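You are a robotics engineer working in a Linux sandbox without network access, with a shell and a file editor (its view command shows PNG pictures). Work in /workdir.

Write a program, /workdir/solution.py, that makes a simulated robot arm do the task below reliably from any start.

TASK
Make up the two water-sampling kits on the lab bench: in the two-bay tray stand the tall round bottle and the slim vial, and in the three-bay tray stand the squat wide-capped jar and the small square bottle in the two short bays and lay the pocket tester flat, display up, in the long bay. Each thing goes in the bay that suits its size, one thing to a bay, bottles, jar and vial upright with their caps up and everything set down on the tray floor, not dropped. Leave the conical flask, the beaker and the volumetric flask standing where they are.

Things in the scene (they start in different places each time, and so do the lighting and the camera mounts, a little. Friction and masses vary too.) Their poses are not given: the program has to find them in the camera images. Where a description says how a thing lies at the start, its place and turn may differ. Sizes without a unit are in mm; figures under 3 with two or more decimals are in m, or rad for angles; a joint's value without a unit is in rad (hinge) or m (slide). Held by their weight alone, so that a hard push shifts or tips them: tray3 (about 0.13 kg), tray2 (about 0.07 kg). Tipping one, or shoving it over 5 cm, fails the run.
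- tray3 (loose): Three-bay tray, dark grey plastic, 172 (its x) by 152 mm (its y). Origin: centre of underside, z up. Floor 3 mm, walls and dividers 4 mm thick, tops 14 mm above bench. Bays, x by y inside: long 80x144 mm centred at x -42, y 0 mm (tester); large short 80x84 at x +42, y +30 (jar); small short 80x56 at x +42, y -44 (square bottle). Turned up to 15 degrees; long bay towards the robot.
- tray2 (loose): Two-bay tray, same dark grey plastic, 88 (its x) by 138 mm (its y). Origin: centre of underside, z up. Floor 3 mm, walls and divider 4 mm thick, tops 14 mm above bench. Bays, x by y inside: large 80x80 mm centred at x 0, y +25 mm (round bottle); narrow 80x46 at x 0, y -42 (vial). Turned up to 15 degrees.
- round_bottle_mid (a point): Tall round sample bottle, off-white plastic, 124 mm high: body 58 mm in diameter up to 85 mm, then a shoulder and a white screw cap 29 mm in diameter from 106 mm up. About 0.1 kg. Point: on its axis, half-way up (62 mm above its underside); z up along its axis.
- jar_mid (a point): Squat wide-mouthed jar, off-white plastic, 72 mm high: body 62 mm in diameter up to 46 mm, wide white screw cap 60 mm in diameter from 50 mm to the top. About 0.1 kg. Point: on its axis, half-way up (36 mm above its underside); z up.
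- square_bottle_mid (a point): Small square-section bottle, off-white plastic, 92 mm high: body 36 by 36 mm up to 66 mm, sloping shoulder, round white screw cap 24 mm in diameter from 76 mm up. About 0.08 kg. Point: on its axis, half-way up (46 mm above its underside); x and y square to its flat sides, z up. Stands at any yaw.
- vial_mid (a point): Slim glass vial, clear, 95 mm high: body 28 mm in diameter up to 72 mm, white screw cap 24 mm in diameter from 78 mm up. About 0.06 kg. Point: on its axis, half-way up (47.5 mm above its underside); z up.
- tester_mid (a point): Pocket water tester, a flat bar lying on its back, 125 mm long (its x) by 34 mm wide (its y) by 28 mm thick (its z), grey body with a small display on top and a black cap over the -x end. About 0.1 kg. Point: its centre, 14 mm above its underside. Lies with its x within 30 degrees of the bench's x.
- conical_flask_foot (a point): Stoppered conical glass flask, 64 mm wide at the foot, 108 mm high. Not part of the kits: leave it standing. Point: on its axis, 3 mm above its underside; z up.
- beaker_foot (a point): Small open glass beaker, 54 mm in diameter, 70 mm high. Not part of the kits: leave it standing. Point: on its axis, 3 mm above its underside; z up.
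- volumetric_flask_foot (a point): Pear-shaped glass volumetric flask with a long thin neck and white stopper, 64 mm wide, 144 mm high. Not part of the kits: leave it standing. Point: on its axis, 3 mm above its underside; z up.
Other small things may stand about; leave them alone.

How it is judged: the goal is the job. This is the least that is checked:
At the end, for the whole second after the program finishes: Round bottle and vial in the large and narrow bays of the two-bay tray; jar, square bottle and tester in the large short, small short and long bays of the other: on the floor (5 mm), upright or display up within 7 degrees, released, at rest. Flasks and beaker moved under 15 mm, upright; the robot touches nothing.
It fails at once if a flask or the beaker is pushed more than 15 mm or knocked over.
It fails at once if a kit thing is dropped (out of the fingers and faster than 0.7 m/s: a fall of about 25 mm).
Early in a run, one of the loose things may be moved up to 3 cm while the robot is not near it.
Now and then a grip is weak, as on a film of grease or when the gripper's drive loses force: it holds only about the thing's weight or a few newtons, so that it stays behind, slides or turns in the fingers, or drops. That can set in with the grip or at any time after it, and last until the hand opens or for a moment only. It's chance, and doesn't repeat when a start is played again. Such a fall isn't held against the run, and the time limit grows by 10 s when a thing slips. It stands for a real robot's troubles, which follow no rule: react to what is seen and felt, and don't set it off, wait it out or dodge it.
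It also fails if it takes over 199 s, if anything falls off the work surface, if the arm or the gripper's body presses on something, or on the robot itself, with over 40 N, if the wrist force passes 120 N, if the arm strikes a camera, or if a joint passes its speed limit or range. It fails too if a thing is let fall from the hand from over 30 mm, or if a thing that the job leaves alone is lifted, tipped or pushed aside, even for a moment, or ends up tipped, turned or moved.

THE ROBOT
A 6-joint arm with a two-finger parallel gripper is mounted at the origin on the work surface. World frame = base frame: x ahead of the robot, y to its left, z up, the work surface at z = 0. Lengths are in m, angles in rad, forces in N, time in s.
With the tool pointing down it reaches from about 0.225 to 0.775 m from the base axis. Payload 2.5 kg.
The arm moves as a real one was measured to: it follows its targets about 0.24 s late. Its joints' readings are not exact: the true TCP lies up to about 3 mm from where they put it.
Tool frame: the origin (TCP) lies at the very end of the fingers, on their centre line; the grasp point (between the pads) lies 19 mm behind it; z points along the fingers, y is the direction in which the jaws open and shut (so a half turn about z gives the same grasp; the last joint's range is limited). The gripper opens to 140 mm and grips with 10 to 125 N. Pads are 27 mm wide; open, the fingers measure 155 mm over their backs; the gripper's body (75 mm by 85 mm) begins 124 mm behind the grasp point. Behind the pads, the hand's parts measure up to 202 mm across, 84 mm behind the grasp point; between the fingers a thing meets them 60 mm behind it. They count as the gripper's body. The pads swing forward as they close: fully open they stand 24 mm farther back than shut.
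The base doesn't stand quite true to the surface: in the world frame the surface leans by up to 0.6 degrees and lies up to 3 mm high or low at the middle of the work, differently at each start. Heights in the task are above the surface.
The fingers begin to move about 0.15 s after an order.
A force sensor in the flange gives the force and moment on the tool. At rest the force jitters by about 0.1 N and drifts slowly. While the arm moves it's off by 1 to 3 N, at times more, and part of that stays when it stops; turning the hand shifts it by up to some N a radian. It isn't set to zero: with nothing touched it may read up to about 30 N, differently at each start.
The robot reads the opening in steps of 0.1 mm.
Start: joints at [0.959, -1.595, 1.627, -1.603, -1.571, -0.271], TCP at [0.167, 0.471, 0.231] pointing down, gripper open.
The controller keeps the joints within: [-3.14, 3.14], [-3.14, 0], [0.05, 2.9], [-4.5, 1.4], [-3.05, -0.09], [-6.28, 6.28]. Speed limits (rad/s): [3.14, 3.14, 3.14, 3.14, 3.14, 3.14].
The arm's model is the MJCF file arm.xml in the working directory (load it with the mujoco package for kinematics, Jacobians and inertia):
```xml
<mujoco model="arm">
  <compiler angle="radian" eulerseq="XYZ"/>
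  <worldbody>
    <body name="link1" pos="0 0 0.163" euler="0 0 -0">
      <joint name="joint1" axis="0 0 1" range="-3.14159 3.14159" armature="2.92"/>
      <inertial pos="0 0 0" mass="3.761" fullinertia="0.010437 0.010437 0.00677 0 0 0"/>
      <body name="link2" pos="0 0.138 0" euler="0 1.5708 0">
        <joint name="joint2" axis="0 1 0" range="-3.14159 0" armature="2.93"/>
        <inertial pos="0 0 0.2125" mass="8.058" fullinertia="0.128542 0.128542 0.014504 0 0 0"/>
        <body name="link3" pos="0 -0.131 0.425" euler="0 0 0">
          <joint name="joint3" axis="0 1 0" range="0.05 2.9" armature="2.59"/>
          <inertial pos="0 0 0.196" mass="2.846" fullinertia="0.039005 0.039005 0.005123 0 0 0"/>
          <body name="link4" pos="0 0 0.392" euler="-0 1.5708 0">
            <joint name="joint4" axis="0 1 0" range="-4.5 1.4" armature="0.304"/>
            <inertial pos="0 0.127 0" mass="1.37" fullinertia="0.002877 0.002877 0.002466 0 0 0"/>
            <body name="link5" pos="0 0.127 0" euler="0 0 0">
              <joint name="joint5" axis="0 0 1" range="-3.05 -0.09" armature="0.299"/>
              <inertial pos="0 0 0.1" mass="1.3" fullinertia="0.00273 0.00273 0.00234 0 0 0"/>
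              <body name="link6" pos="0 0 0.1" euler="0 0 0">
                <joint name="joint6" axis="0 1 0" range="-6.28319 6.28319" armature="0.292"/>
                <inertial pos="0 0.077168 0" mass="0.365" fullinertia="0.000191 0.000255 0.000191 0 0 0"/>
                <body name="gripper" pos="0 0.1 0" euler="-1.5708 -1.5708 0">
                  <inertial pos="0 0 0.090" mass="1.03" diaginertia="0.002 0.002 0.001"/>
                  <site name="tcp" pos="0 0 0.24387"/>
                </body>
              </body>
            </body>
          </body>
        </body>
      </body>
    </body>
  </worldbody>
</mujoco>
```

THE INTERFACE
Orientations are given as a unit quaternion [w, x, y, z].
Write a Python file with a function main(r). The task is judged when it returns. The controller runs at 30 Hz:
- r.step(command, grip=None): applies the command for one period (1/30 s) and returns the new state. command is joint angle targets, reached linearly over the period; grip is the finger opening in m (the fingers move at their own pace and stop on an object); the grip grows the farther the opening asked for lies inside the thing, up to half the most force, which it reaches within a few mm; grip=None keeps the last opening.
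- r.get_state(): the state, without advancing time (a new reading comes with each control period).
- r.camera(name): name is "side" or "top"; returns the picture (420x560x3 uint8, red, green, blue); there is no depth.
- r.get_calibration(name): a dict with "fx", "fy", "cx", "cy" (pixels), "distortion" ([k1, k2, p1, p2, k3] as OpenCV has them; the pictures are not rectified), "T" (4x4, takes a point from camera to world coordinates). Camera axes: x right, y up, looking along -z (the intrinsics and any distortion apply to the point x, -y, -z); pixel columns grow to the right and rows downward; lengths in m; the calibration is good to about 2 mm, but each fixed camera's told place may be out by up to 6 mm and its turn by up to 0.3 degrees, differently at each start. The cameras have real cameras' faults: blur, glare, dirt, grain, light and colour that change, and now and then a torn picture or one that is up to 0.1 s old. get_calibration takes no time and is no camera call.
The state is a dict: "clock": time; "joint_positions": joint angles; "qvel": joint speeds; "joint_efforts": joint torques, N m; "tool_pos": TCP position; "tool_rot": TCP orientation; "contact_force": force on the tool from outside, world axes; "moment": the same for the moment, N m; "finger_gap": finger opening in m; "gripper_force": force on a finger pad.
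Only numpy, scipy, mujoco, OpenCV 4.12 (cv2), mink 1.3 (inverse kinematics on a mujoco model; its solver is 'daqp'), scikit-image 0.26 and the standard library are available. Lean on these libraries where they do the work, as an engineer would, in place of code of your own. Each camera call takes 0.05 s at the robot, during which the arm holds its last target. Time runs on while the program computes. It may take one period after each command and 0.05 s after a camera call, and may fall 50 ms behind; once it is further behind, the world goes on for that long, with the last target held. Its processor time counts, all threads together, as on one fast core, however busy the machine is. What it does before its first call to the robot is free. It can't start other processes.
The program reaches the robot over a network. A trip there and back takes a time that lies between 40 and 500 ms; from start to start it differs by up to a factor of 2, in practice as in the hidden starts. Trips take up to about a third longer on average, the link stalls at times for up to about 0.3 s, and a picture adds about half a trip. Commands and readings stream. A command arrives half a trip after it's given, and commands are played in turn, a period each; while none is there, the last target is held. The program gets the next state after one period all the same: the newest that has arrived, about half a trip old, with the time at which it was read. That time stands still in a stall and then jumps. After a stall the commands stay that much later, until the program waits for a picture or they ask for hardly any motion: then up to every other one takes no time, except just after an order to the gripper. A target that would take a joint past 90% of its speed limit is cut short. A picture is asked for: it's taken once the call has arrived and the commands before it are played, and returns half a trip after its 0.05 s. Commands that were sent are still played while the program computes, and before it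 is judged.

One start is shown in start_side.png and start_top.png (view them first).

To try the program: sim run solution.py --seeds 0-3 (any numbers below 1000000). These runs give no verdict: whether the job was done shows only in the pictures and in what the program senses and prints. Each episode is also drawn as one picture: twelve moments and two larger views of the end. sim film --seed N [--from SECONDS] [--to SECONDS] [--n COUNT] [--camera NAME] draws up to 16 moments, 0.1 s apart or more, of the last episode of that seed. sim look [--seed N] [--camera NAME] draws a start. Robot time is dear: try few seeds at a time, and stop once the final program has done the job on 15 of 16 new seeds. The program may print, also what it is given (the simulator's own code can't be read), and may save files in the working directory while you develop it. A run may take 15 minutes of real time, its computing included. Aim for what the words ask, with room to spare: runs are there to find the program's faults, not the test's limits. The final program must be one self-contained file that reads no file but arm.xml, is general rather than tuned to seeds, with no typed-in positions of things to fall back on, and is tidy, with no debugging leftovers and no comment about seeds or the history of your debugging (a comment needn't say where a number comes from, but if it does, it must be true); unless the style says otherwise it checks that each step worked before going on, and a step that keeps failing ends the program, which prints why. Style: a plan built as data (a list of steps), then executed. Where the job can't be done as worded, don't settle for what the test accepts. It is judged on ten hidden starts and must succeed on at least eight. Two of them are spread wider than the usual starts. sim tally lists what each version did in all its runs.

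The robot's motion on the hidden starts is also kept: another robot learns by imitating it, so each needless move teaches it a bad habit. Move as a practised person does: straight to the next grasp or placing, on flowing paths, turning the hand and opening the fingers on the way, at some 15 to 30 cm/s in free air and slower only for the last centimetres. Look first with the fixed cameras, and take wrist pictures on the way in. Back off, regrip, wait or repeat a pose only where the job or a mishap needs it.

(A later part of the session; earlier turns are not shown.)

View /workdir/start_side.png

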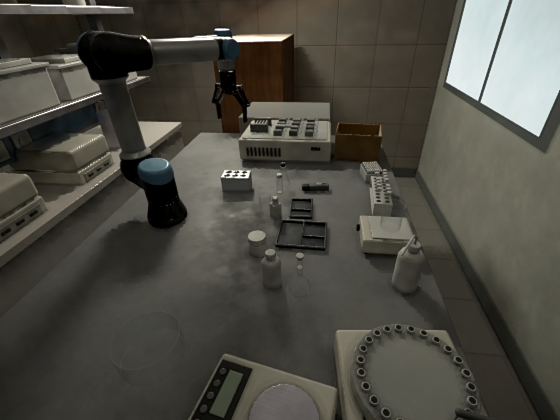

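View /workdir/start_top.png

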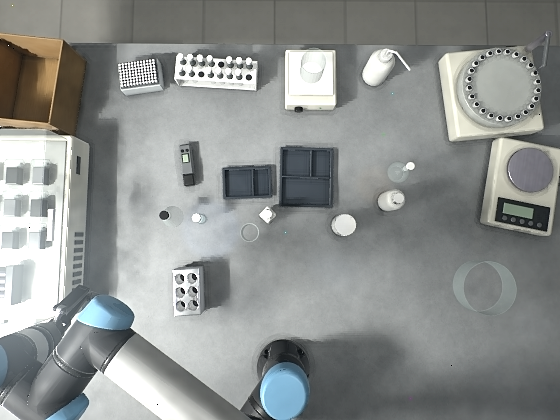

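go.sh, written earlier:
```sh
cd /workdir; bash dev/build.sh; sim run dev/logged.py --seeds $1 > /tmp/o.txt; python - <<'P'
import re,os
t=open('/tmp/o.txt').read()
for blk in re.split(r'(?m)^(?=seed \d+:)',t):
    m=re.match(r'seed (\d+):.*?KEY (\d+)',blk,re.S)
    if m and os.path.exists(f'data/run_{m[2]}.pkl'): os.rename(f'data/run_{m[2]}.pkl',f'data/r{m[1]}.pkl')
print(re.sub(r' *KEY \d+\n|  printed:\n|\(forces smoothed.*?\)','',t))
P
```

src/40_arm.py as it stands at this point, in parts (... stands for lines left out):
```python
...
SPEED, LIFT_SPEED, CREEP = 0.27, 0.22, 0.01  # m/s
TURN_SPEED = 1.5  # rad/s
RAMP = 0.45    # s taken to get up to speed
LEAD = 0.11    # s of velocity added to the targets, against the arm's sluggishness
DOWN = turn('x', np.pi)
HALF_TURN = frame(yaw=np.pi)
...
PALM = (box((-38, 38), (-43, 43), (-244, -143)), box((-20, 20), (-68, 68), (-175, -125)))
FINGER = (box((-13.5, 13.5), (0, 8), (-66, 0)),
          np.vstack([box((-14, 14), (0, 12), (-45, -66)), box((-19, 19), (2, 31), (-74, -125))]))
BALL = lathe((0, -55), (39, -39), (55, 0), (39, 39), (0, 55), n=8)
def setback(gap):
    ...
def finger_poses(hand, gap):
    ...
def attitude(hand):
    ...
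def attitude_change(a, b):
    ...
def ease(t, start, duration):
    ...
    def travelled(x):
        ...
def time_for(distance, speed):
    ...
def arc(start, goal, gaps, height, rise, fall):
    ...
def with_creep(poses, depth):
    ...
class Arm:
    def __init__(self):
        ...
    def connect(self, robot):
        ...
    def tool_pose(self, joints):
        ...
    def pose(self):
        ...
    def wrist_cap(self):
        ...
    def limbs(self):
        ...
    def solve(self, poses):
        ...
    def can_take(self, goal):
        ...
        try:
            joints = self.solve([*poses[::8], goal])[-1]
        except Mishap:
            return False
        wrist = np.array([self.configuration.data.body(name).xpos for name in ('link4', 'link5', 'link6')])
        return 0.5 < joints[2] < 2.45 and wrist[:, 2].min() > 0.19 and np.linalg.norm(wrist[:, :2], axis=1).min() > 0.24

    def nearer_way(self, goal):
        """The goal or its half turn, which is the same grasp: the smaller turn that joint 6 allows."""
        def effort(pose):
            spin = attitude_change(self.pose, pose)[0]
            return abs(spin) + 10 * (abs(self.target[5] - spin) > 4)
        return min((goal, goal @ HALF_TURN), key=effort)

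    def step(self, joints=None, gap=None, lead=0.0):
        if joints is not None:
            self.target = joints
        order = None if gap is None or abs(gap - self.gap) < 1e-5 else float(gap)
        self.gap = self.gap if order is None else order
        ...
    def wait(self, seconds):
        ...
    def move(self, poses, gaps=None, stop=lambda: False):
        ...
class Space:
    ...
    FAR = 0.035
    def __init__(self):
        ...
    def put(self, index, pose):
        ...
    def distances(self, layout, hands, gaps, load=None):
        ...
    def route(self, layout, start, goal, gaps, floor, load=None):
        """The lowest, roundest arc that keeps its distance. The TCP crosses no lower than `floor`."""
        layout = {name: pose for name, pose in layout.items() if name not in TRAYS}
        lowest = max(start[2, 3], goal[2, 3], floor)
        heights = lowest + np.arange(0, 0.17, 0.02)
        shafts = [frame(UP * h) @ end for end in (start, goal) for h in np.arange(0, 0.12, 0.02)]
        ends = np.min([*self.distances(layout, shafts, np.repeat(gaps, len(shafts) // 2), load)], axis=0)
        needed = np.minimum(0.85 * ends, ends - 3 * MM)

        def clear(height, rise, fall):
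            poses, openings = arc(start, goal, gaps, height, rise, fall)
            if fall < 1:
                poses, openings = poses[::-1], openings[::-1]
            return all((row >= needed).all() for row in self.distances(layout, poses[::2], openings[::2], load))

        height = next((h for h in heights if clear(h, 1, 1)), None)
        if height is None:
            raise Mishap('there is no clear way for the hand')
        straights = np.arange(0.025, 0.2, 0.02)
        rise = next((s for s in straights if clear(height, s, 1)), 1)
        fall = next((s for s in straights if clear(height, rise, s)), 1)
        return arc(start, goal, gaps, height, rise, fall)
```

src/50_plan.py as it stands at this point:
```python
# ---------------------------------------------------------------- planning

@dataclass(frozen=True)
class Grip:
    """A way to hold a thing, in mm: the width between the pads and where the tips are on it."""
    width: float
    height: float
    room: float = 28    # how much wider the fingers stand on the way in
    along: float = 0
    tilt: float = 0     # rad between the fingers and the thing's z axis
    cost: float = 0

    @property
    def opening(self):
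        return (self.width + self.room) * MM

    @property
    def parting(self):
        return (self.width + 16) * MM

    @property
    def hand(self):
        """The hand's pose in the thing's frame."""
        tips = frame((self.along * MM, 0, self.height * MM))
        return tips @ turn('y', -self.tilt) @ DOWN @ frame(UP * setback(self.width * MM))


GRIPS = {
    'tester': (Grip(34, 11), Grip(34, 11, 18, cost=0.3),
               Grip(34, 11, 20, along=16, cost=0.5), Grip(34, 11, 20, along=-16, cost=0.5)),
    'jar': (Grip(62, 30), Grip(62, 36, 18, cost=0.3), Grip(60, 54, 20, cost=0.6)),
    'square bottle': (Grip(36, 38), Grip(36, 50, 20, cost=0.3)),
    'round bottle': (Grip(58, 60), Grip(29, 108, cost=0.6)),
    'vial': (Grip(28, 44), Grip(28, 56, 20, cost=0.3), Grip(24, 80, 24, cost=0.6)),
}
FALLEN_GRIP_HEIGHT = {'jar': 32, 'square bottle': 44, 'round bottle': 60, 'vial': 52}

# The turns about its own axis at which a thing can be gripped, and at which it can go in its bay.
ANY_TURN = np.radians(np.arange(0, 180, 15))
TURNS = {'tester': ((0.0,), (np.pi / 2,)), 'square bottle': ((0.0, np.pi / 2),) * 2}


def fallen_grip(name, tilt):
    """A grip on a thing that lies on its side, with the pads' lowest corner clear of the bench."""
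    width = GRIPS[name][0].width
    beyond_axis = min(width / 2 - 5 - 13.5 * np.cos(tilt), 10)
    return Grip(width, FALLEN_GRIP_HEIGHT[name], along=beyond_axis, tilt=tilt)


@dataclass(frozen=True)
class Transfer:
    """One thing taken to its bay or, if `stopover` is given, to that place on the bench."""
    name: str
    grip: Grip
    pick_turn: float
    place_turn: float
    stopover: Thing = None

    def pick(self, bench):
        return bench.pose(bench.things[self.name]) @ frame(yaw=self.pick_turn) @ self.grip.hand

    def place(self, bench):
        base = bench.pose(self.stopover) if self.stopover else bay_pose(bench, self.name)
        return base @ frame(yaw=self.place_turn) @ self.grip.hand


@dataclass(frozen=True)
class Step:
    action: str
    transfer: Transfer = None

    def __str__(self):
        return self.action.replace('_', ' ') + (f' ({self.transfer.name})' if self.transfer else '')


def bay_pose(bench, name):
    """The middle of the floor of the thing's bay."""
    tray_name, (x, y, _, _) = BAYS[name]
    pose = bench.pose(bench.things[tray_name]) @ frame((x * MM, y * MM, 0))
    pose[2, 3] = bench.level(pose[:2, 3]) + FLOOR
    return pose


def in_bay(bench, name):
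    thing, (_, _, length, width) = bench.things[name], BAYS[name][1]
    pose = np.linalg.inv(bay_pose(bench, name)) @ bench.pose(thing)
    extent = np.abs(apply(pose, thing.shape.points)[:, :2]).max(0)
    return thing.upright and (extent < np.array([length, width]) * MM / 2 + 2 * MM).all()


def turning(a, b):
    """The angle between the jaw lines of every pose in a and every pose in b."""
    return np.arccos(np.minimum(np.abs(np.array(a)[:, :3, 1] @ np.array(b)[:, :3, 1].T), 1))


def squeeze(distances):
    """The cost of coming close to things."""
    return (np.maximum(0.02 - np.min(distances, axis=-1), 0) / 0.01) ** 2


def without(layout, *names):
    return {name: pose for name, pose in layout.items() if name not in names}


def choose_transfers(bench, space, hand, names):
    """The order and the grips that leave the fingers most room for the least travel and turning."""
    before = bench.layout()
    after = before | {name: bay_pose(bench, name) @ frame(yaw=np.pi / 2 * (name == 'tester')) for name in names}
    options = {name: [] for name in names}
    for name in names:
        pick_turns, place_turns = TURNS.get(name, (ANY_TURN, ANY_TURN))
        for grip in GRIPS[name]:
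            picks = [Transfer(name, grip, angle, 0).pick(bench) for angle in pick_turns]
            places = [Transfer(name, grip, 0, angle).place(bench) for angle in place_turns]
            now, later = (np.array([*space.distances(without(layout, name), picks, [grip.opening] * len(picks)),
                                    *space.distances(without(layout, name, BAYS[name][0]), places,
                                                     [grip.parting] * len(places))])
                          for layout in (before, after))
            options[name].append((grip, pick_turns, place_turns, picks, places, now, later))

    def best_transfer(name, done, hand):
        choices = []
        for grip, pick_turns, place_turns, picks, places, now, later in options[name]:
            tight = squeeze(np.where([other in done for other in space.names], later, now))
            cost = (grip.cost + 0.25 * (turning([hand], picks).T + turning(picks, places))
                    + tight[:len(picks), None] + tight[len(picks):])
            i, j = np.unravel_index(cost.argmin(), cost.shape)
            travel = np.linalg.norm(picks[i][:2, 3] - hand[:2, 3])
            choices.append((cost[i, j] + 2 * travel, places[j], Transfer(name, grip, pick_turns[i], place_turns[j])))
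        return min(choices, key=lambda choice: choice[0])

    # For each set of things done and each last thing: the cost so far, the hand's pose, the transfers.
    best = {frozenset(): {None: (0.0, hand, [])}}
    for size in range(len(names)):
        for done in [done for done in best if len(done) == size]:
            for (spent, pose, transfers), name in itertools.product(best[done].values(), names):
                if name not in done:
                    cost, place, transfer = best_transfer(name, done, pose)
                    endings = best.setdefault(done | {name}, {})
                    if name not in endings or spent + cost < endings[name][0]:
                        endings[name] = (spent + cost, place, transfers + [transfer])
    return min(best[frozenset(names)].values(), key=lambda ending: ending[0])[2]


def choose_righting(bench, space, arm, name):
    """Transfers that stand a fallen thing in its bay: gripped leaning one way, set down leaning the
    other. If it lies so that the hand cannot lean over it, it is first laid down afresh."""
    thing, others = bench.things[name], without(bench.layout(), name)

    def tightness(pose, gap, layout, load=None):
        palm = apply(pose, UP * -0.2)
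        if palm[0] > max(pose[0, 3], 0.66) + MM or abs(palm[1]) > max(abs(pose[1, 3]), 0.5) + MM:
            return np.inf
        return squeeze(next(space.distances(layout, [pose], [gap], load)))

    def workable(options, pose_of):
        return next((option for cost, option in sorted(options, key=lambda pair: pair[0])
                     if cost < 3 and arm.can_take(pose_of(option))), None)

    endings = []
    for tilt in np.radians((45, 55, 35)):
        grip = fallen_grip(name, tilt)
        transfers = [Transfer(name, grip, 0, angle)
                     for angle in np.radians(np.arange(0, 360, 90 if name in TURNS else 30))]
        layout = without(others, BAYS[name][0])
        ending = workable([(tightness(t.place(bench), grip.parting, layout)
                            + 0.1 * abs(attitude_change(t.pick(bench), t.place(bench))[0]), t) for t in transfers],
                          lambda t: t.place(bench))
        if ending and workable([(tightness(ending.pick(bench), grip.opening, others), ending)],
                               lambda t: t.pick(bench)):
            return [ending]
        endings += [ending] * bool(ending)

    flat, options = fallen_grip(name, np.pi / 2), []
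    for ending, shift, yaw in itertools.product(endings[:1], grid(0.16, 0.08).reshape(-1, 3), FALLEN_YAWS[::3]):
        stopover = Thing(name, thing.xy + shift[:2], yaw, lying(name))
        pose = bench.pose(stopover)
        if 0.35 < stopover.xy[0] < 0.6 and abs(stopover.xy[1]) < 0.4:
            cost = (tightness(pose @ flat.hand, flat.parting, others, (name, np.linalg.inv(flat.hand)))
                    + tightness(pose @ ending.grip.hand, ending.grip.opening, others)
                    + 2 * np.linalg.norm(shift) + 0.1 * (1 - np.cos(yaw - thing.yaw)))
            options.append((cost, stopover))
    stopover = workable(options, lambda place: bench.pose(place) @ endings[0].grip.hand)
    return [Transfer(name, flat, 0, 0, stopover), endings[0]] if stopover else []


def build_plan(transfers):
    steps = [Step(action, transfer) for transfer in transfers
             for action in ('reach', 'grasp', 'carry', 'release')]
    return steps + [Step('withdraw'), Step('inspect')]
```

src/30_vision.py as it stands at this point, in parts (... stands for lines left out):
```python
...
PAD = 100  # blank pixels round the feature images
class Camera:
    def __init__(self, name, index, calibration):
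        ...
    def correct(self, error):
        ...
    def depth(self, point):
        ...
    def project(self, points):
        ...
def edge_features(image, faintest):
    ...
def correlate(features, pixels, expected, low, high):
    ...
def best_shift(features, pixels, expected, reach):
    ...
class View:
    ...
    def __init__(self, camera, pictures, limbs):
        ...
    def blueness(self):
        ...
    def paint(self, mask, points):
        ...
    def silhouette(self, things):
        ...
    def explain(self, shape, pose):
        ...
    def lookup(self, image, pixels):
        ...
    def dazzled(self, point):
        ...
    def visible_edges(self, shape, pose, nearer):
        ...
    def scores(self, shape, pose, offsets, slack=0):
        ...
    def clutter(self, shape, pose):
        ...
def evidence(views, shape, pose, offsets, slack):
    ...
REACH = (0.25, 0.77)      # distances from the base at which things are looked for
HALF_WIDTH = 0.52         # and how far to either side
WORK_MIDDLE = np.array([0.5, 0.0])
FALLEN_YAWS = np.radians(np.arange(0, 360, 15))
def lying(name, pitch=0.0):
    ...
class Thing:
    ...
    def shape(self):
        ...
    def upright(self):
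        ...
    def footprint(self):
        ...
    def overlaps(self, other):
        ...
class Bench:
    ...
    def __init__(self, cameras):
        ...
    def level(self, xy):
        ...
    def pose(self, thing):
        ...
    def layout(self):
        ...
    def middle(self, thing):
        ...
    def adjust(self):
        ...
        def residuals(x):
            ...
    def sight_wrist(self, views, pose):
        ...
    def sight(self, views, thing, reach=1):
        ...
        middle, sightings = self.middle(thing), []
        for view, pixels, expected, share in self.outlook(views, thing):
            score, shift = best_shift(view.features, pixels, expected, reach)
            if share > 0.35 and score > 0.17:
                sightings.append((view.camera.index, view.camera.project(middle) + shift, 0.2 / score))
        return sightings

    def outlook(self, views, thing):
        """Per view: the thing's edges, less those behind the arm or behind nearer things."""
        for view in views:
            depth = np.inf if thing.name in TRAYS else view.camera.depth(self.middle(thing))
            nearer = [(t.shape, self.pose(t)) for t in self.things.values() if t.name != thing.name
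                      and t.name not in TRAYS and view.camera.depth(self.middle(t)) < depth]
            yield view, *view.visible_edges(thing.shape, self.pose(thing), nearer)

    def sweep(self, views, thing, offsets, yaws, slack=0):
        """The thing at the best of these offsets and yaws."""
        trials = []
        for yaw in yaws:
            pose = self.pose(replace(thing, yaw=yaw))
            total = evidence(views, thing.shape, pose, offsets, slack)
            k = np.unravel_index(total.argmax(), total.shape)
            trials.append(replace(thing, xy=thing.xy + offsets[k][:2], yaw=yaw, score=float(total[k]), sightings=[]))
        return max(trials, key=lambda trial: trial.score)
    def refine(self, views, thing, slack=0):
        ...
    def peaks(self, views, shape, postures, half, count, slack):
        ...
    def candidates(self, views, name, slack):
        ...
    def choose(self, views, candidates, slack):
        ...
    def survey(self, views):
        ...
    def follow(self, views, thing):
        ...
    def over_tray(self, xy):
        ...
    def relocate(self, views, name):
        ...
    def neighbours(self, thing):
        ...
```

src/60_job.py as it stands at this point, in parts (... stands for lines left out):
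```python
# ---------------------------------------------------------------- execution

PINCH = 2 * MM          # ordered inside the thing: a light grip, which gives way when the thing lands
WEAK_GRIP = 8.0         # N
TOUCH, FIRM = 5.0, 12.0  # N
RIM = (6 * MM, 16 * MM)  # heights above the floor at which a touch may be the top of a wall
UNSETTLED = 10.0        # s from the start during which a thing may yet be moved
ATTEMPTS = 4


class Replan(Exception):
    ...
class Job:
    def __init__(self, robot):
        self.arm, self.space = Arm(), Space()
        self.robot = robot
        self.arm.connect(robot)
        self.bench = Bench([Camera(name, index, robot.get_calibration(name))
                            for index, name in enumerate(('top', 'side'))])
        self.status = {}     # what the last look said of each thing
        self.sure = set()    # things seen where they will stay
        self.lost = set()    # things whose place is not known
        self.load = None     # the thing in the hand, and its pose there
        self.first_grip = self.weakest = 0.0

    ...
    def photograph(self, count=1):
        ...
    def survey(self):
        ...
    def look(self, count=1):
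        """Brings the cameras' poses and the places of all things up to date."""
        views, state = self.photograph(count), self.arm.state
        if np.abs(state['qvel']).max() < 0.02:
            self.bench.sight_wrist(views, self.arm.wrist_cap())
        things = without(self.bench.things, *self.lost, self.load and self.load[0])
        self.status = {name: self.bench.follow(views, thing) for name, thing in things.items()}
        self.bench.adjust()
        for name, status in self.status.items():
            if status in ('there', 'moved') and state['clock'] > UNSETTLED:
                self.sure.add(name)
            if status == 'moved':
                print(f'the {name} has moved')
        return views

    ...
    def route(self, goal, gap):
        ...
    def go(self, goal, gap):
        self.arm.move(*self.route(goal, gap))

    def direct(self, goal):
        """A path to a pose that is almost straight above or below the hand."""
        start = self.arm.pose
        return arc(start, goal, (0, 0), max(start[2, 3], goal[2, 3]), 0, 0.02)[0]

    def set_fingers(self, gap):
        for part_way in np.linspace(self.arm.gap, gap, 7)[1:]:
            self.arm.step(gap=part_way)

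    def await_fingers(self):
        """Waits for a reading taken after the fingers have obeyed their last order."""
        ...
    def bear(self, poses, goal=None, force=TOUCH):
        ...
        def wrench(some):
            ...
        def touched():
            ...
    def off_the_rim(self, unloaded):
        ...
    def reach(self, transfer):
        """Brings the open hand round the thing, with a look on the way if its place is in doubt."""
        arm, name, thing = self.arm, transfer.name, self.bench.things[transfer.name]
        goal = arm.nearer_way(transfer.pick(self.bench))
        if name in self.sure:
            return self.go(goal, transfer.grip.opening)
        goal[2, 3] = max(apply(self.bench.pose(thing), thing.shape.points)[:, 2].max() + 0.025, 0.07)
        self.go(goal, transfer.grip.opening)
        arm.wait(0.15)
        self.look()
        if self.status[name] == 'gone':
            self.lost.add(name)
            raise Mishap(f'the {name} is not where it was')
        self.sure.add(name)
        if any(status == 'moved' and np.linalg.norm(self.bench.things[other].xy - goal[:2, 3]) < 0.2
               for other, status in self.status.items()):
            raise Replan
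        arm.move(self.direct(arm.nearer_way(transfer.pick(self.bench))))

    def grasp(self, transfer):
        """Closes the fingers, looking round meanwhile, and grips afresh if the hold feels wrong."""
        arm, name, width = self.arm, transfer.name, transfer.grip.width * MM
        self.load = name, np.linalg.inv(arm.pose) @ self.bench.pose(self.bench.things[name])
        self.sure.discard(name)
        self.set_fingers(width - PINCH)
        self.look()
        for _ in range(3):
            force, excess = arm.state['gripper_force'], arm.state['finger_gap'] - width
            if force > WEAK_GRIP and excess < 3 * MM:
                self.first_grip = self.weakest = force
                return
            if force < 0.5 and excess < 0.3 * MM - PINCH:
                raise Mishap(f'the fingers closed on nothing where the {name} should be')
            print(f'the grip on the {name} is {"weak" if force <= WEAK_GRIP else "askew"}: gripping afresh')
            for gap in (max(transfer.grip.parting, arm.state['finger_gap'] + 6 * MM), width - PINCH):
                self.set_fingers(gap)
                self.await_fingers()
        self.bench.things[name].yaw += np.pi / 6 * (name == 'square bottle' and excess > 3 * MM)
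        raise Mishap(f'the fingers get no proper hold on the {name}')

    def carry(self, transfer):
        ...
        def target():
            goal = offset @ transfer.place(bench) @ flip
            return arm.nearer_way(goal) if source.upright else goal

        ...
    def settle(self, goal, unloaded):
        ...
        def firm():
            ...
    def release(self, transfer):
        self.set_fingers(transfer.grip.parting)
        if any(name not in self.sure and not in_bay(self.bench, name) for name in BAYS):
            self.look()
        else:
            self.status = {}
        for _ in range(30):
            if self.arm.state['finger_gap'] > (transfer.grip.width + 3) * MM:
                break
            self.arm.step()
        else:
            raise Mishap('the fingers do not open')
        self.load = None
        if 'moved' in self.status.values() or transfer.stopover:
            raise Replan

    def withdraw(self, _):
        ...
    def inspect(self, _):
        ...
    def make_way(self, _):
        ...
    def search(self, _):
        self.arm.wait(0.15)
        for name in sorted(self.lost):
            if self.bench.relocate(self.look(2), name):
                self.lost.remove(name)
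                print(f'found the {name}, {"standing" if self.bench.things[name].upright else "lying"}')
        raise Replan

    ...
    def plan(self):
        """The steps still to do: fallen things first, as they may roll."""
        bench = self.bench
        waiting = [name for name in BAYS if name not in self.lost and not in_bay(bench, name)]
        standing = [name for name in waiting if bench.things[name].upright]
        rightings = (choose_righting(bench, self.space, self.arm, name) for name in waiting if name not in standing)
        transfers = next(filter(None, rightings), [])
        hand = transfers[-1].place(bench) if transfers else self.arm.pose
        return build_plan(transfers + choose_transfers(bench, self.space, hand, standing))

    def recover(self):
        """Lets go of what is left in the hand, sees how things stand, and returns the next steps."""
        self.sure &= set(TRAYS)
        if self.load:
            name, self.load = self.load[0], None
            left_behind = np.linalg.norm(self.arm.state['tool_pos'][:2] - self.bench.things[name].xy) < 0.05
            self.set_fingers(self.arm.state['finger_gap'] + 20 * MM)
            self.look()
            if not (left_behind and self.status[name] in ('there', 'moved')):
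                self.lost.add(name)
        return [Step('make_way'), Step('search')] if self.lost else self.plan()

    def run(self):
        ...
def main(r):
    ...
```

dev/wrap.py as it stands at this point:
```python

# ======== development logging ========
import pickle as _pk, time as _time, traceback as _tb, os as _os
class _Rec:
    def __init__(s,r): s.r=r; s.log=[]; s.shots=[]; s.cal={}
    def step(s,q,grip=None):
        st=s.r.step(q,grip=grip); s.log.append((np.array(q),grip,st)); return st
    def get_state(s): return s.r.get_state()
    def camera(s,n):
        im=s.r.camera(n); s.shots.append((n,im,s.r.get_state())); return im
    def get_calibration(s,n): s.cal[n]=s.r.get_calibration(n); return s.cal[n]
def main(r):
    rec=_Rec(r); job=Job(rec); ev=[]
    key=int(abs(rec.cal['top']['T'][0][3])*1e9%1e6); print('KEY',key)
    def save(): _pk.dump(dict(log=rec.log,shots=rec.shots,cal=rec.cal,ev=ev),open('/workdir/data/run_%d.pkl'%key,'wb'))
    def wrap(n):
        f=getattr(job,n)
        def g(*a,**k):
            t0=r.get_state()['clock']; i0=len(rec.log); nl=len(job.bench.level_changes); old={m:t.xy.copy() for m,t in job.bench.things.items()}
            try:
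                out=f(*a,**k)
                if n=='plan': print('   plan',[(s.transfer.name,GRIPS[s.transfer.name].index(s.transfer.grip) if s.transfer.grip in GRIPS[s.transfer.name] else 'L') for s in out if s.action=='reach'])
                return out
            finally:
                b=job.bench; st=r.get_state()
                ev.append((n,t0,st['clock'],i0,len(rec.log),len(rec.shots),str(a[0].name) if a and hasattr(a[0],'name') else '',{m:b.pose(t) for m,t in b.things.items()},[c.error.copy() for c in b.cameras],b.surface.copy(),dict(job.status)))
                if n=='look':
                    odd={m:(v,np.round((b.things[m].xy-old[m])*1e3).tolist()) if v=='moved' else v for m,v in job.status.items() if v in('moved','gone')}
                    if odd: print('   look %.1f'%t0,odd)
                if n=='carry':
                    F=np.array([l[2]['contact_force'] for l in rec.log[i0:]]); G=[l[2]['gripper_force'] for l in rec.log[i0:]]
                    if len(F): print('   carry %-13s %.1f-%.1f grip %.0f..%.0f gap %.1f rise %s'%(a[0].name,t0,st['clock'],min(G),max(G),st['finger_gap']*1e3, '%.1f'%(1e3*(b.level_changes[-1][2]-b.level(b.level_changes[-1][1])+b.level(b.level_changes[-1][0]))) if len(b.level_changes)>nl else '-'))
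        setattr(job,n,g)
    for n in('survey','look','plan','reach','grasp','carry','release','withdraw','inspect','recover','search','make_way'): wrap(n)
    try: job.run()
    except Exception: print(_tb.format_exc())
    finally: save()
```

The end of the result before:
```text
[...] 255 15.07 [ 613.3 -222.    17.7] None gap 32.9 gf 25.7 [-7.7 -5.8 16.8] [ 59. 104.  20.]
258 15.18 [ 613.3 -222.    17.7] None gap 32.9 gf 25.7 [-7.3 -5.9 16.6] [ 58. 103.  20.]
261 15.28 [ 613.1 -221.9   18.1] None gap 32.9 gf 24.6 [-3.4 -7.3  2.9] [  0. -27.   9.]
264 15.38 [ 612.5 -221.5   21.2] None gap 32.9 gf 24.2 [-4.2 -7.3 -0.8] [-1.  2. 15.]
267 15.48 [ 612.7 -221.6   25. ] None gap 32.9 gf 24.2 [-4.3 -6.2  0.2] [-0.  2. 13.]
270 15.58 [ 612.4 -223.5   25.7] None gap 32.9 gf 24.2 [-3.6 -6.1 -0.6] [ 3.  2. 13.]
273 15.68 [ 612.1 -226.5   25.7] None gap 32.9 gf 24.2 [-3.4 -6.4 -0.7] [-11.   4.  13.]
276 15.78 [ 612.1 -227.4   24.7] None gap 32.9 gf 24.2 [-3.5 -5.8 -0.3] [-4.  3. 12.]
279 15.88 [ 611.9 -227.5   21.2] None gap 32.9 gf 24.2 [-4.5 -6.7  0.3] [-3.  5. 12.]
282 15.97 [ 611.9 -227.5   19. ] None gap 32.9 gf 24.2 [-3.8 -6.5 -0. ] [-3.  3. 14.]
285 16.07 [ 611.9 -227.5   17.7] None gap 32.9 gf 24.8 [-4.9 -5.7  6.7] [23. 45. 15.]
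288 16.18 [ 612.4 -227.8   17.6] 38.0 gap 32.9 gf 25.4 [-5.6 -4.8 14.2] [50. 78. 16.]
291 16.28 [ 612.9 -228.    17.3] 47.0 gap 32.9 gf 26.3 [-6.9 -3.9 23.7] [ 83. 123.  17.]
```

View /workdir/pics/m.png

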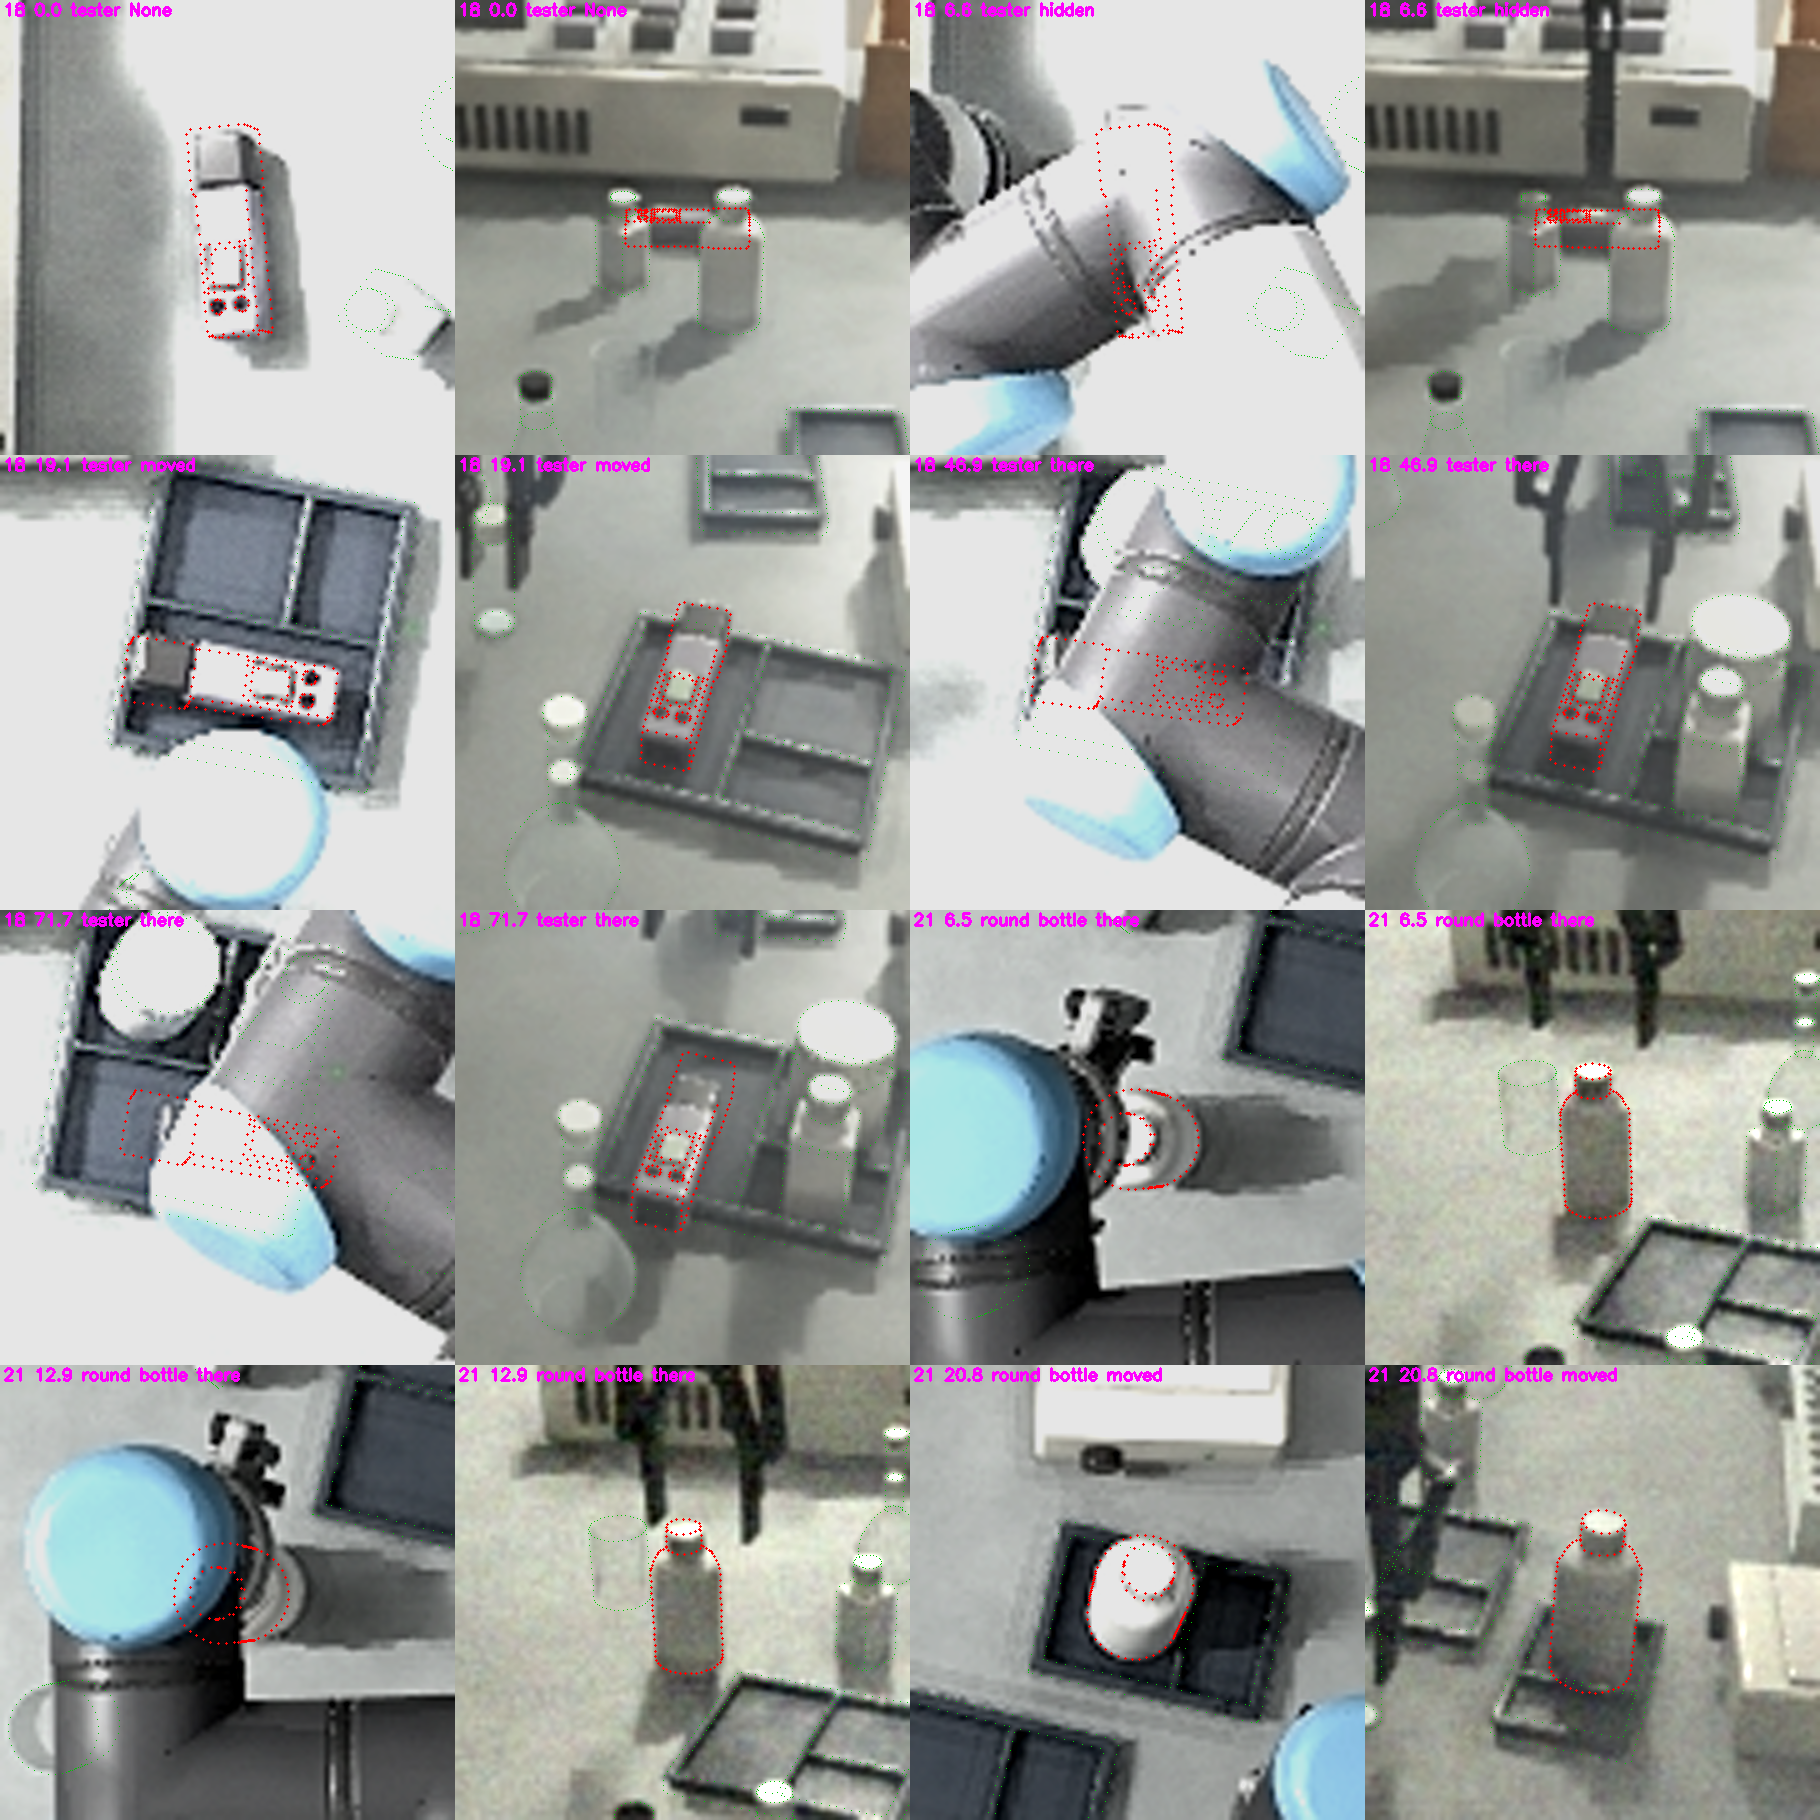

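```bash
cd /workdir; python - <<'E'
s=open('src/40_arm.py').read()
s=s.replace('''    def nearer_way(self, goal):
        """The goal or its half turn, which is the same grasp: the smaller turn that joint 6 allows."""
        def effort(pose):
            spin = attitude_change(self.pose, pose)[0]
            return abs(spin) + 10 * (abs(self.target[5] - spin) > 4)
        return min((goal, goal @ HALF_TURN), key=effort)
''','''    def nearest(self, *goals):
        """The goal that takes the smallest turn of the hand that joint 6 allows."""
        def effort(goal):
            spin = attitude_change(self.pose, goal)[0]
            return abs(spin) + 10 * (abs(self.target[5] - spin) > 4)
        return min(goals, key=effort)
''')
s=s.replace('''        rise = next((s for s in straights if clear(height, s, 1)), 1)
''','''        # A load goes straight up until the fingers are above it, in case it stays behind.
        least = apply(start @ load[1], SHAPES[load[0]].points)[:, 2].max() - start[2, 3] - 0.01 if load else 0
        rise = next((s for s in np.maximum(straights, least) if clear(height, s, 1)), 1)
''')
open('src/40_arm.py','w').write(s)

s=open('src/50_plan.py').read()
s=s.replace("def choose_transfers(bench, space, hand, names):\n    \"\"\"The order and the grips that leave the fingers most room for the least travel and turning.\"\"\"",
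"def choose_transfers(bench, space, hand, names, not_first):\n    \"\"\"The order and the grips that leave the fingers most room for the least travel and turning.\"\"\"")
s=s.replace('''                    endings = best.setdefault''','''                    cost += 3 * (name in not_first and not done)
                    endings = best.setdefault''')
open('src/50_plan.py','w').write(s)

s=open('src/30_vision.py').read()
s=s.replace('''    def outlook(self, views, thing):
        """Per view: the thing's edges, less those behind the arm or behind nearer things."""
        for view in views:
            depth = np.inf if thing.name in TRAYS else view.camera.depth(self.middle(thing))
            nearer = [(t.shape, self.pose(t)) for t in self.things.values() if t.name != thing.name
                      and t.name not in TRAYS and view.camera.depth(self.middle(t)) < depth]
            yield view, *view.visible_edges(thing.shape, self.pose(thing), nearer)
''','''    def outlook(self, views, thing):
        """Per view: the thing's edges, less those behind the arm or behind nearer things."""
        for view in views:
            depth = np.inf if thing.name in TRAYS else view.camera.depth(self.middle(thing))
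            nearer = [(t.shape, self.pose(t)) for t in self.things.values() if t.name != thing.name
                      and t.name not in TRAYS and view.camera.depth(self.middle(t)) < depth]
            yield view, *view.visible_edges(thing.shape, self.pose(thing), nearer)

    def plain_from_side(self, name):
        """Whether the side camera will still tell the thing's place when the arm hides it from above."""
        return any(index == 1 and sigma < 0.2 / 0.33 for index, _, sigma in self.things[name].sightings)
''')
open('src/30_vision.py','w').write(s)

s=open('src/60_job.py').read()
s=s.replace("        goal = arm.nearer_way(transfer.pick(self.bench))\n","        goal = self.pick_pose(transfer)\n")
s=s.replace("self.direct(arm.nearer_way(transfer.pick(self.bench)))","self.direct(self.pick_pose(transfer))")
s=s.replace('''    def set_fingers(self''','''    def pick_pose(self, transfer):
        pose = transfer.pick(self.bench)
        return self.arm.nearest(pose, pose @ HALF_TURN)

    def set_fingers(self''')
s=s.replace('''            goal = offset @ transfer.place(bench) @ flip
            return arm.nearer_way(goal) if source.upright else goal
''','''            turns = transfer.place_turn + np.array([0, np.pi] if source.upright else [0])
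            return arm.nearest(*(offset @ replace(transfer, place_turn=t).place(bench) @ flip for t in turns))
''')
s=s.replace('''        if self.status[name] == 'gone':
            self.lost.add(name)
            raise Mishap(f'the {name} is not where it was')
''','''        if self.status[name] in ('gone', 'hidden'):
            self.lost.add(name)
            raise Mishap(f'the {name} cannot be seen where it was')
''')
s=s.replace('''            if force > WEAK_GRIP and excess < 3 * MM:
''','''            weak = force < np.clip(GRIP_STIFFNESS * (excess + PINCH) * 0.65, 8, 30)
            if not weak and excess < 3 * MM:
''').replace('"weak" if force <= WEAK_GRIP else','"weak" if weak else')
s=s.replace("WEAK_GRIP = 8.0         # N\n","GRIP_STIFFNESS = 27 / MM  # N per m between the opening ordered and the one read, in a sound grip\n")
s=s.replace('''        return build_plan(transfers + choose_transfers(bench, self.space, hand, standing))''','''        unseen = [name for name in standing if name not in self.sure and not bench.plain_from_side(name)]
        return build_plan(transfers + choose_transfers(bench, self.space, hand, standing, unseen))''')
s=s.replace('''            self.set_fingers(self.arm.state['finger_gap'] + 20 * MM)
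            self.look()
''','''            self.bench.things[name].sightings = []
            self.set_fingers(self.arm.state['finger_gap'] + 20 * MM)
            self.look(2)
''')
s=s.replace('''            if status == 'moved':
''','''            if status == 'moved':
                self.changed = True
''')
s=s.replace('''        else:
            self.status = {}
        for _ in range(30)''','''        for _ in range(30)''').replace("if 'moved' in self.status.values() or transfer.stopover:","if self.changed or transfer.stopover:")
s=s.replace('''        bench = self.bench
        waiting''','''        bench, self.changed = self.bench, False
        waiting''').replace("        self.first_grip = self.weakest = 0.0\n","        self.changed = False  # whether anything has moved since the plan was made\n        self.first_grip = self.weakest = 0.0\n")
s=s.replace('''        for name in sorted(self.lost):
            if self.bench.relocate(self.look(2), name):
                self.lost.remove(name)
''','''        for name in sorted(self.lost):
            if self.bench.relocate(self.look(2), name):
                self.lost.remove(name)
                self.sure |= {name} if self.arm.state['clock'] > UNSETTLED else set()
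''')
open('src/60_job.py','w').write(s)
s=open('dev/wrap.py').read()
s=s.replace("    try: job.run()\n","""    if _os.path.exists('/workdir/dev/drop.txt'):
        spec=eval(open('/workdir/dev/drop.txt').read()); dname,dfrac=spec[key%len(spec)]; ob=job.bear; done=[]; print('   will drop',dname,dfrac)
        def bear(poses,*a,**k):
            if job.load[0]!=dname or done: return ob(poses,*a,**k)
            done.append(1); n0=len(rec.log); os_=rec.step; n=int(dfrac*len(poses))
            def st(q,grip=None):
                i=len(rec.log)-n0
                return os_(q,job.arm.gap+.012 if i==n else job.arm.gap if i==n+9 else grip)
            rec.step=st
            try: return ob(poses,*a,**k)
            finally: rec.step=os_
        job.bear=bear
    try: job.run()
""")
open('dev/wrap.py','w').write(s)
E
echo "[('round bottle',.3),('vial',.35),('square bottle',.3),('jar',.35)]" > dev/drop.txt; bash dev/go.sh 22-25
```

```text
seed 22: ran (64.18 s, 7.43 s of it while the program computed)
  peaks : {'wrist_N': 38.25, 'joint_speed': 0.59}
       will drop jar 0.35
       plan [('tester', 0), ('round bottle', 0), ('square bottle', 0), ('jar', 0), ('vial', 0)]
    the round bottle has moved
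       look 8.5 {'round bottle': ('moved', [-10.0, 12.0])}
       carry tester        9.3-14.7 grip 24..25 gap 32.9 rise 0.1
       plan [('round bottle', 0), ('square bottle', 0), ('jar', 0), ('vial', 0)]
       carry round bottle  18.0-21.4 grip 23..24 gap 56.8 rise -0.8
       carry square bottle 24.7-28.6 grip 28..29 gap 35.1 rise 0.3
       carry jar           31.6-33.7 grip 0..15 gap 59.9 rise -
    carry (jar): the jar slipped out of the fingers
    the tester has moved
       look 33.9 {'jar': 'gone', 'tester': ('moved', [-1.0, 11.0])}
    found the jar, lying
       plan [('jar', 'L'), ('tester', 0), ('vial', 0)]
       carry jar           44.8-48.5 grip 16..16 gap 60.6 rise -
       carry tester        53.3-54.6 grip 23..24 gap 32.9 rise 0.0
       carry vial          57.8-60.5 grip 19..20 gap 26.7 rise -0.3
    both kits are made up
seed 23: ran (109.77 s, 23.75 s of it while the program computed)
  peaks : {'wrist_N': 75.42, 'joint_speed': 0.49}
       will drop square bottle 0.3
       plan [('vial', 0), ('round bottle', 0), ('tester', 0), ('jar', 0), ('square bottle', 0)]
       look 6.5 {'beaker': 'gone'}
    the square bottle has moved
       look 8.3 {'square bottle': ('moved', [-15.0, -12.0])}
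       carry vial          9.0-13.7 grip 21..21 gap 26.8 rise 0.8
       plan [('round bottle', 0), ('tester', 0), ('jar', 0), ('square bottle', 0)]
       carry round bottle  16.9-20.4 grip 21..22 gap 56.8 rise 0.3
       look 23.0 {'beaker': 'gone'}
       carry tester        23.6-26.5 grip 24..25 gap 32.9 rise -0.0
       look 28.9 {'beaker': 'gone'}
       carry jar           29.4-32.1 grip 20..20 gap 60.7 rise 1.0
       look 34.6 {'beaker': 'gone'}
    the grip on the square bottle is askew: gripping afresh
    the grip on the square bottle is askew: gripping afresh
    the grip on the square bottle is askew: gripping afresh
    grasp (square bottle): the fingers get no proper hold on the square bottle
       look 39.4 {'beaker': 'gone'}
       look 42.0 {'beaker': 'gone'}
    found the square bottle, standing
       plan [('square bottle', 0)]
       look 47.8 {'beaker': 'gone'}
       carry square bottle 48.4-50.1 grip 0..37 gap 34.0 rise -
    carry (square bottle): the square bottle slipped out of the fingers
       look 50.3 {'tester': 'gone', 'beaker': 'gone', 'square bottle': 'gone'}
    the jar has moved
       look 53.6 {'three-bay tray': 'gone', 'jar': ('moved', [-26.0, 6.0]), 'tester': 'gone', 'beaker': 'gone'}
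       plan [('jar', 0)]
       look 60.6 {'three-bay tray': 'gone', 'tester': 'gone', 'beaker': 'gone'}
    the jar has met the rim of its bay: moving it over
       carry jar           61.2-64.1 grip 18..26 gap 60.7 rise -
       look 64.3 {'three-bay tray': 'gone', 'tester': 'gone', 'beaker': 'gone'}
    the jar has moved
       look 66.1 {'three-bay tray': 'gone', 'jar': ('moved', [-11.0, 16.0]), 'tester': 'gone', 'beaker': 'gone'}
    inspect: not in its bay: tester, jar, square bottle
    the jar has moved
       look 69.0 {'three-bay tray': 'gone', 'jar': ('moved', [4.0, -10.0]), 'beaker': 'gone'}
       look 73.3 {'three-bay tray': 'gone', 'beaker': 'gone'}
    found the tester, standing
       plan [('jar', 0), ('tester', 3)]
       look 77.2 {'beaker': 'gone'}
       carry jar           77.8-79.4 grip 60..63 gap 62.5 rise 4.3
       look 79.6 {'beaker': 'gone'}
       look 82.3 {'beaker': 'gone'}
       carry tester        82.9-84.4 grip 23..31 gap 32.9 rise -
    the jar has moved
       look 84.6 {'three-bay tray': 'gone', 'jar': ('moved', [-10.0, 18.0]), 'beaker': 'gone'}
       plan [('jar', 0)]
       look 87.4 {'three-bay tray': 'gone', 'beaker': 'gone', 'tester': 'gone'}
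    the jar has met the rim of its bay: moving it over
       carry jar           87.9-90.9 grip 18..26 gap 60.7 rise -
       look 91.1 {'three-bay tray': 'gone', 'beaker': 'gone', 'tester': 'gone'}
       look 92.8 {'three-bay tray': 'gone', 'beaker': 'gone', 'tester': 'gone'}
    inspect: not in its bay: tester, square bottle
       look 95.7 {'three-bay tray': 'gone', 'beaker': 'gone'}
       look 99.4 {'three-bay tray': 'gone', 'beaker': 'gone'}
       plan []
       look 101.1 {'three-bay tray': 'gone', 'beaker': 'gone'}
    inspect: not in its bay: tester, square bottle
       look 101.9 {'three-bay tray': 'gone', 'beaker': 'gone'}
       look 106.0 {'three-bay tray': 'gone', 'beaker': 'gone'}
       plan []
       look 107.7 {'three-bay tray': 'gone', 'beaker': 'gone'}
    inspect: not in its bay: tester, square bottle
    giving up: inspect has failed 4 times
seed 24: ran (68.06 s, 10.28 s of it while the program computed)
  peaks : {'wrist_N': 32.4, 'joint_speed': 0.57}
       will drop vial 0.35
       plan [('jar', 0), ('square bottle', 0), ('tester', 3), ('round bottle', 0), ('vial', 0)]
    the round bottle has moved
       look 7.5 {'round bottle': ('moved', [24.0, -2.0])}
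       look 11.6 {'beaker': 'gone'}
       carry jar           8.1-13.6 grip 16..17 gap 60.6 rise -0.4
       plan [('square bottle', 0), ('tester', 3), ('vial', 0), ('round bottle', 0)]
    the beaker has moved
       look 16.2 {'beaker': ('moved', [27.0, -19.0])}
       carry square bottle 16.9-19.5 grip 43..44 gap 35.7 rise 1.2
       plan [('tester', 3), ('vial', 0), ('round bottle', 0)]
    the beaker has moved
       look 22.4 {'beaker': ('moved', [-26.0, 19.0])}
       carry tester        23.2-26.1 grip 23..24 gap 32.9 rise 0.9
       plan [('vial', 0), ('round bottle', 0)]
       carry vial          29.3-31.1 grip 0..20 gap 26.0 rise -
    carry (vial): the vial slipped out of the fingers
       look 31.3 {'vial': 'gone'}
    found the vial, lying
       plan [('vial', 'L'), ('vial', 'L'), ('round bottle', 0)]
       carry vial          41.4-44.2 grip 19..20 gap 26.7 rise -
       plan [('vial', 'L'), ('round bottle', 0)]
       look 46.5 {'vial': 'gone'}
    reach (vial): the vial cannot be seen where it was
    found the vial, lying
       plan [('vial', 'L'), ('round bottle', 0)]
       carry vial          54.9-57.9 grip 16..17 gap 26.5 rise -
       carry round bottle  61.3-64.6 grip 23..24 gap 56.8 rise 0.7
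    both kits are made up
seed 25: ran (55.54 s, 6.92 s of it while the program computed)
  peaks : {'wrist_N': 30.12, 'joint_speed': 0.43}
       will drop round bottle 0.3
       plan [('round bottle', 0), ('tester', 0), ('square bottle', 0), ('vial', 0), ('jar', 0)]
       look 5.5 {'beaker': 'gone'}
    the tester has moved
       look 7.4 {'tester': ('moved', [-14.0, 19.0])}
       carry round bottle  8.1-9.7 grip 0..19 gap 56.0 rise -
    carry (round bottle): the round bottle slipped out of the fingers
       look 9.9 {'round bottle': 'gone'}
    found the round bottle, lying
       plan [('round bottle', 'L'), ('tester', 0), ('square bottle', 0), ('vial', 0), ('jar', 0)]
       carry round bottle  20.8-23.8 grip 33..34 gap 57.1 rise -
    the round bottle has moved
       look 26.3 {'round bottle': ('moved', [1.0, -12.0])}
       carry tester        26.9-30.4 grip 23..24 gap 32.9 rise 0.3
       plan [('square bottle', 0), ('vial', 0), ('jar', 0)]
       carry square bottle 33.7-36.6 grip 27..28 gap 35.1 rise -0.4
       carry vial          40.6-43.5 grip 19..20 gap 26.7 rise -0.5
       carry jar           46.9-52.0 grip 15..17 gap 60.6 rise -
    both kits are made up
seed 22 drawn, picture: /workdir/pics/film_40_22.png
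seed 23 drawn, picture: /workdir/pics/film_40_23.png
seed 24 drawn, picture: /workdir/pics/film_40_24.png
seed 25 drawn, picture: /workdir/pics/film_40_25.png
4 run
```

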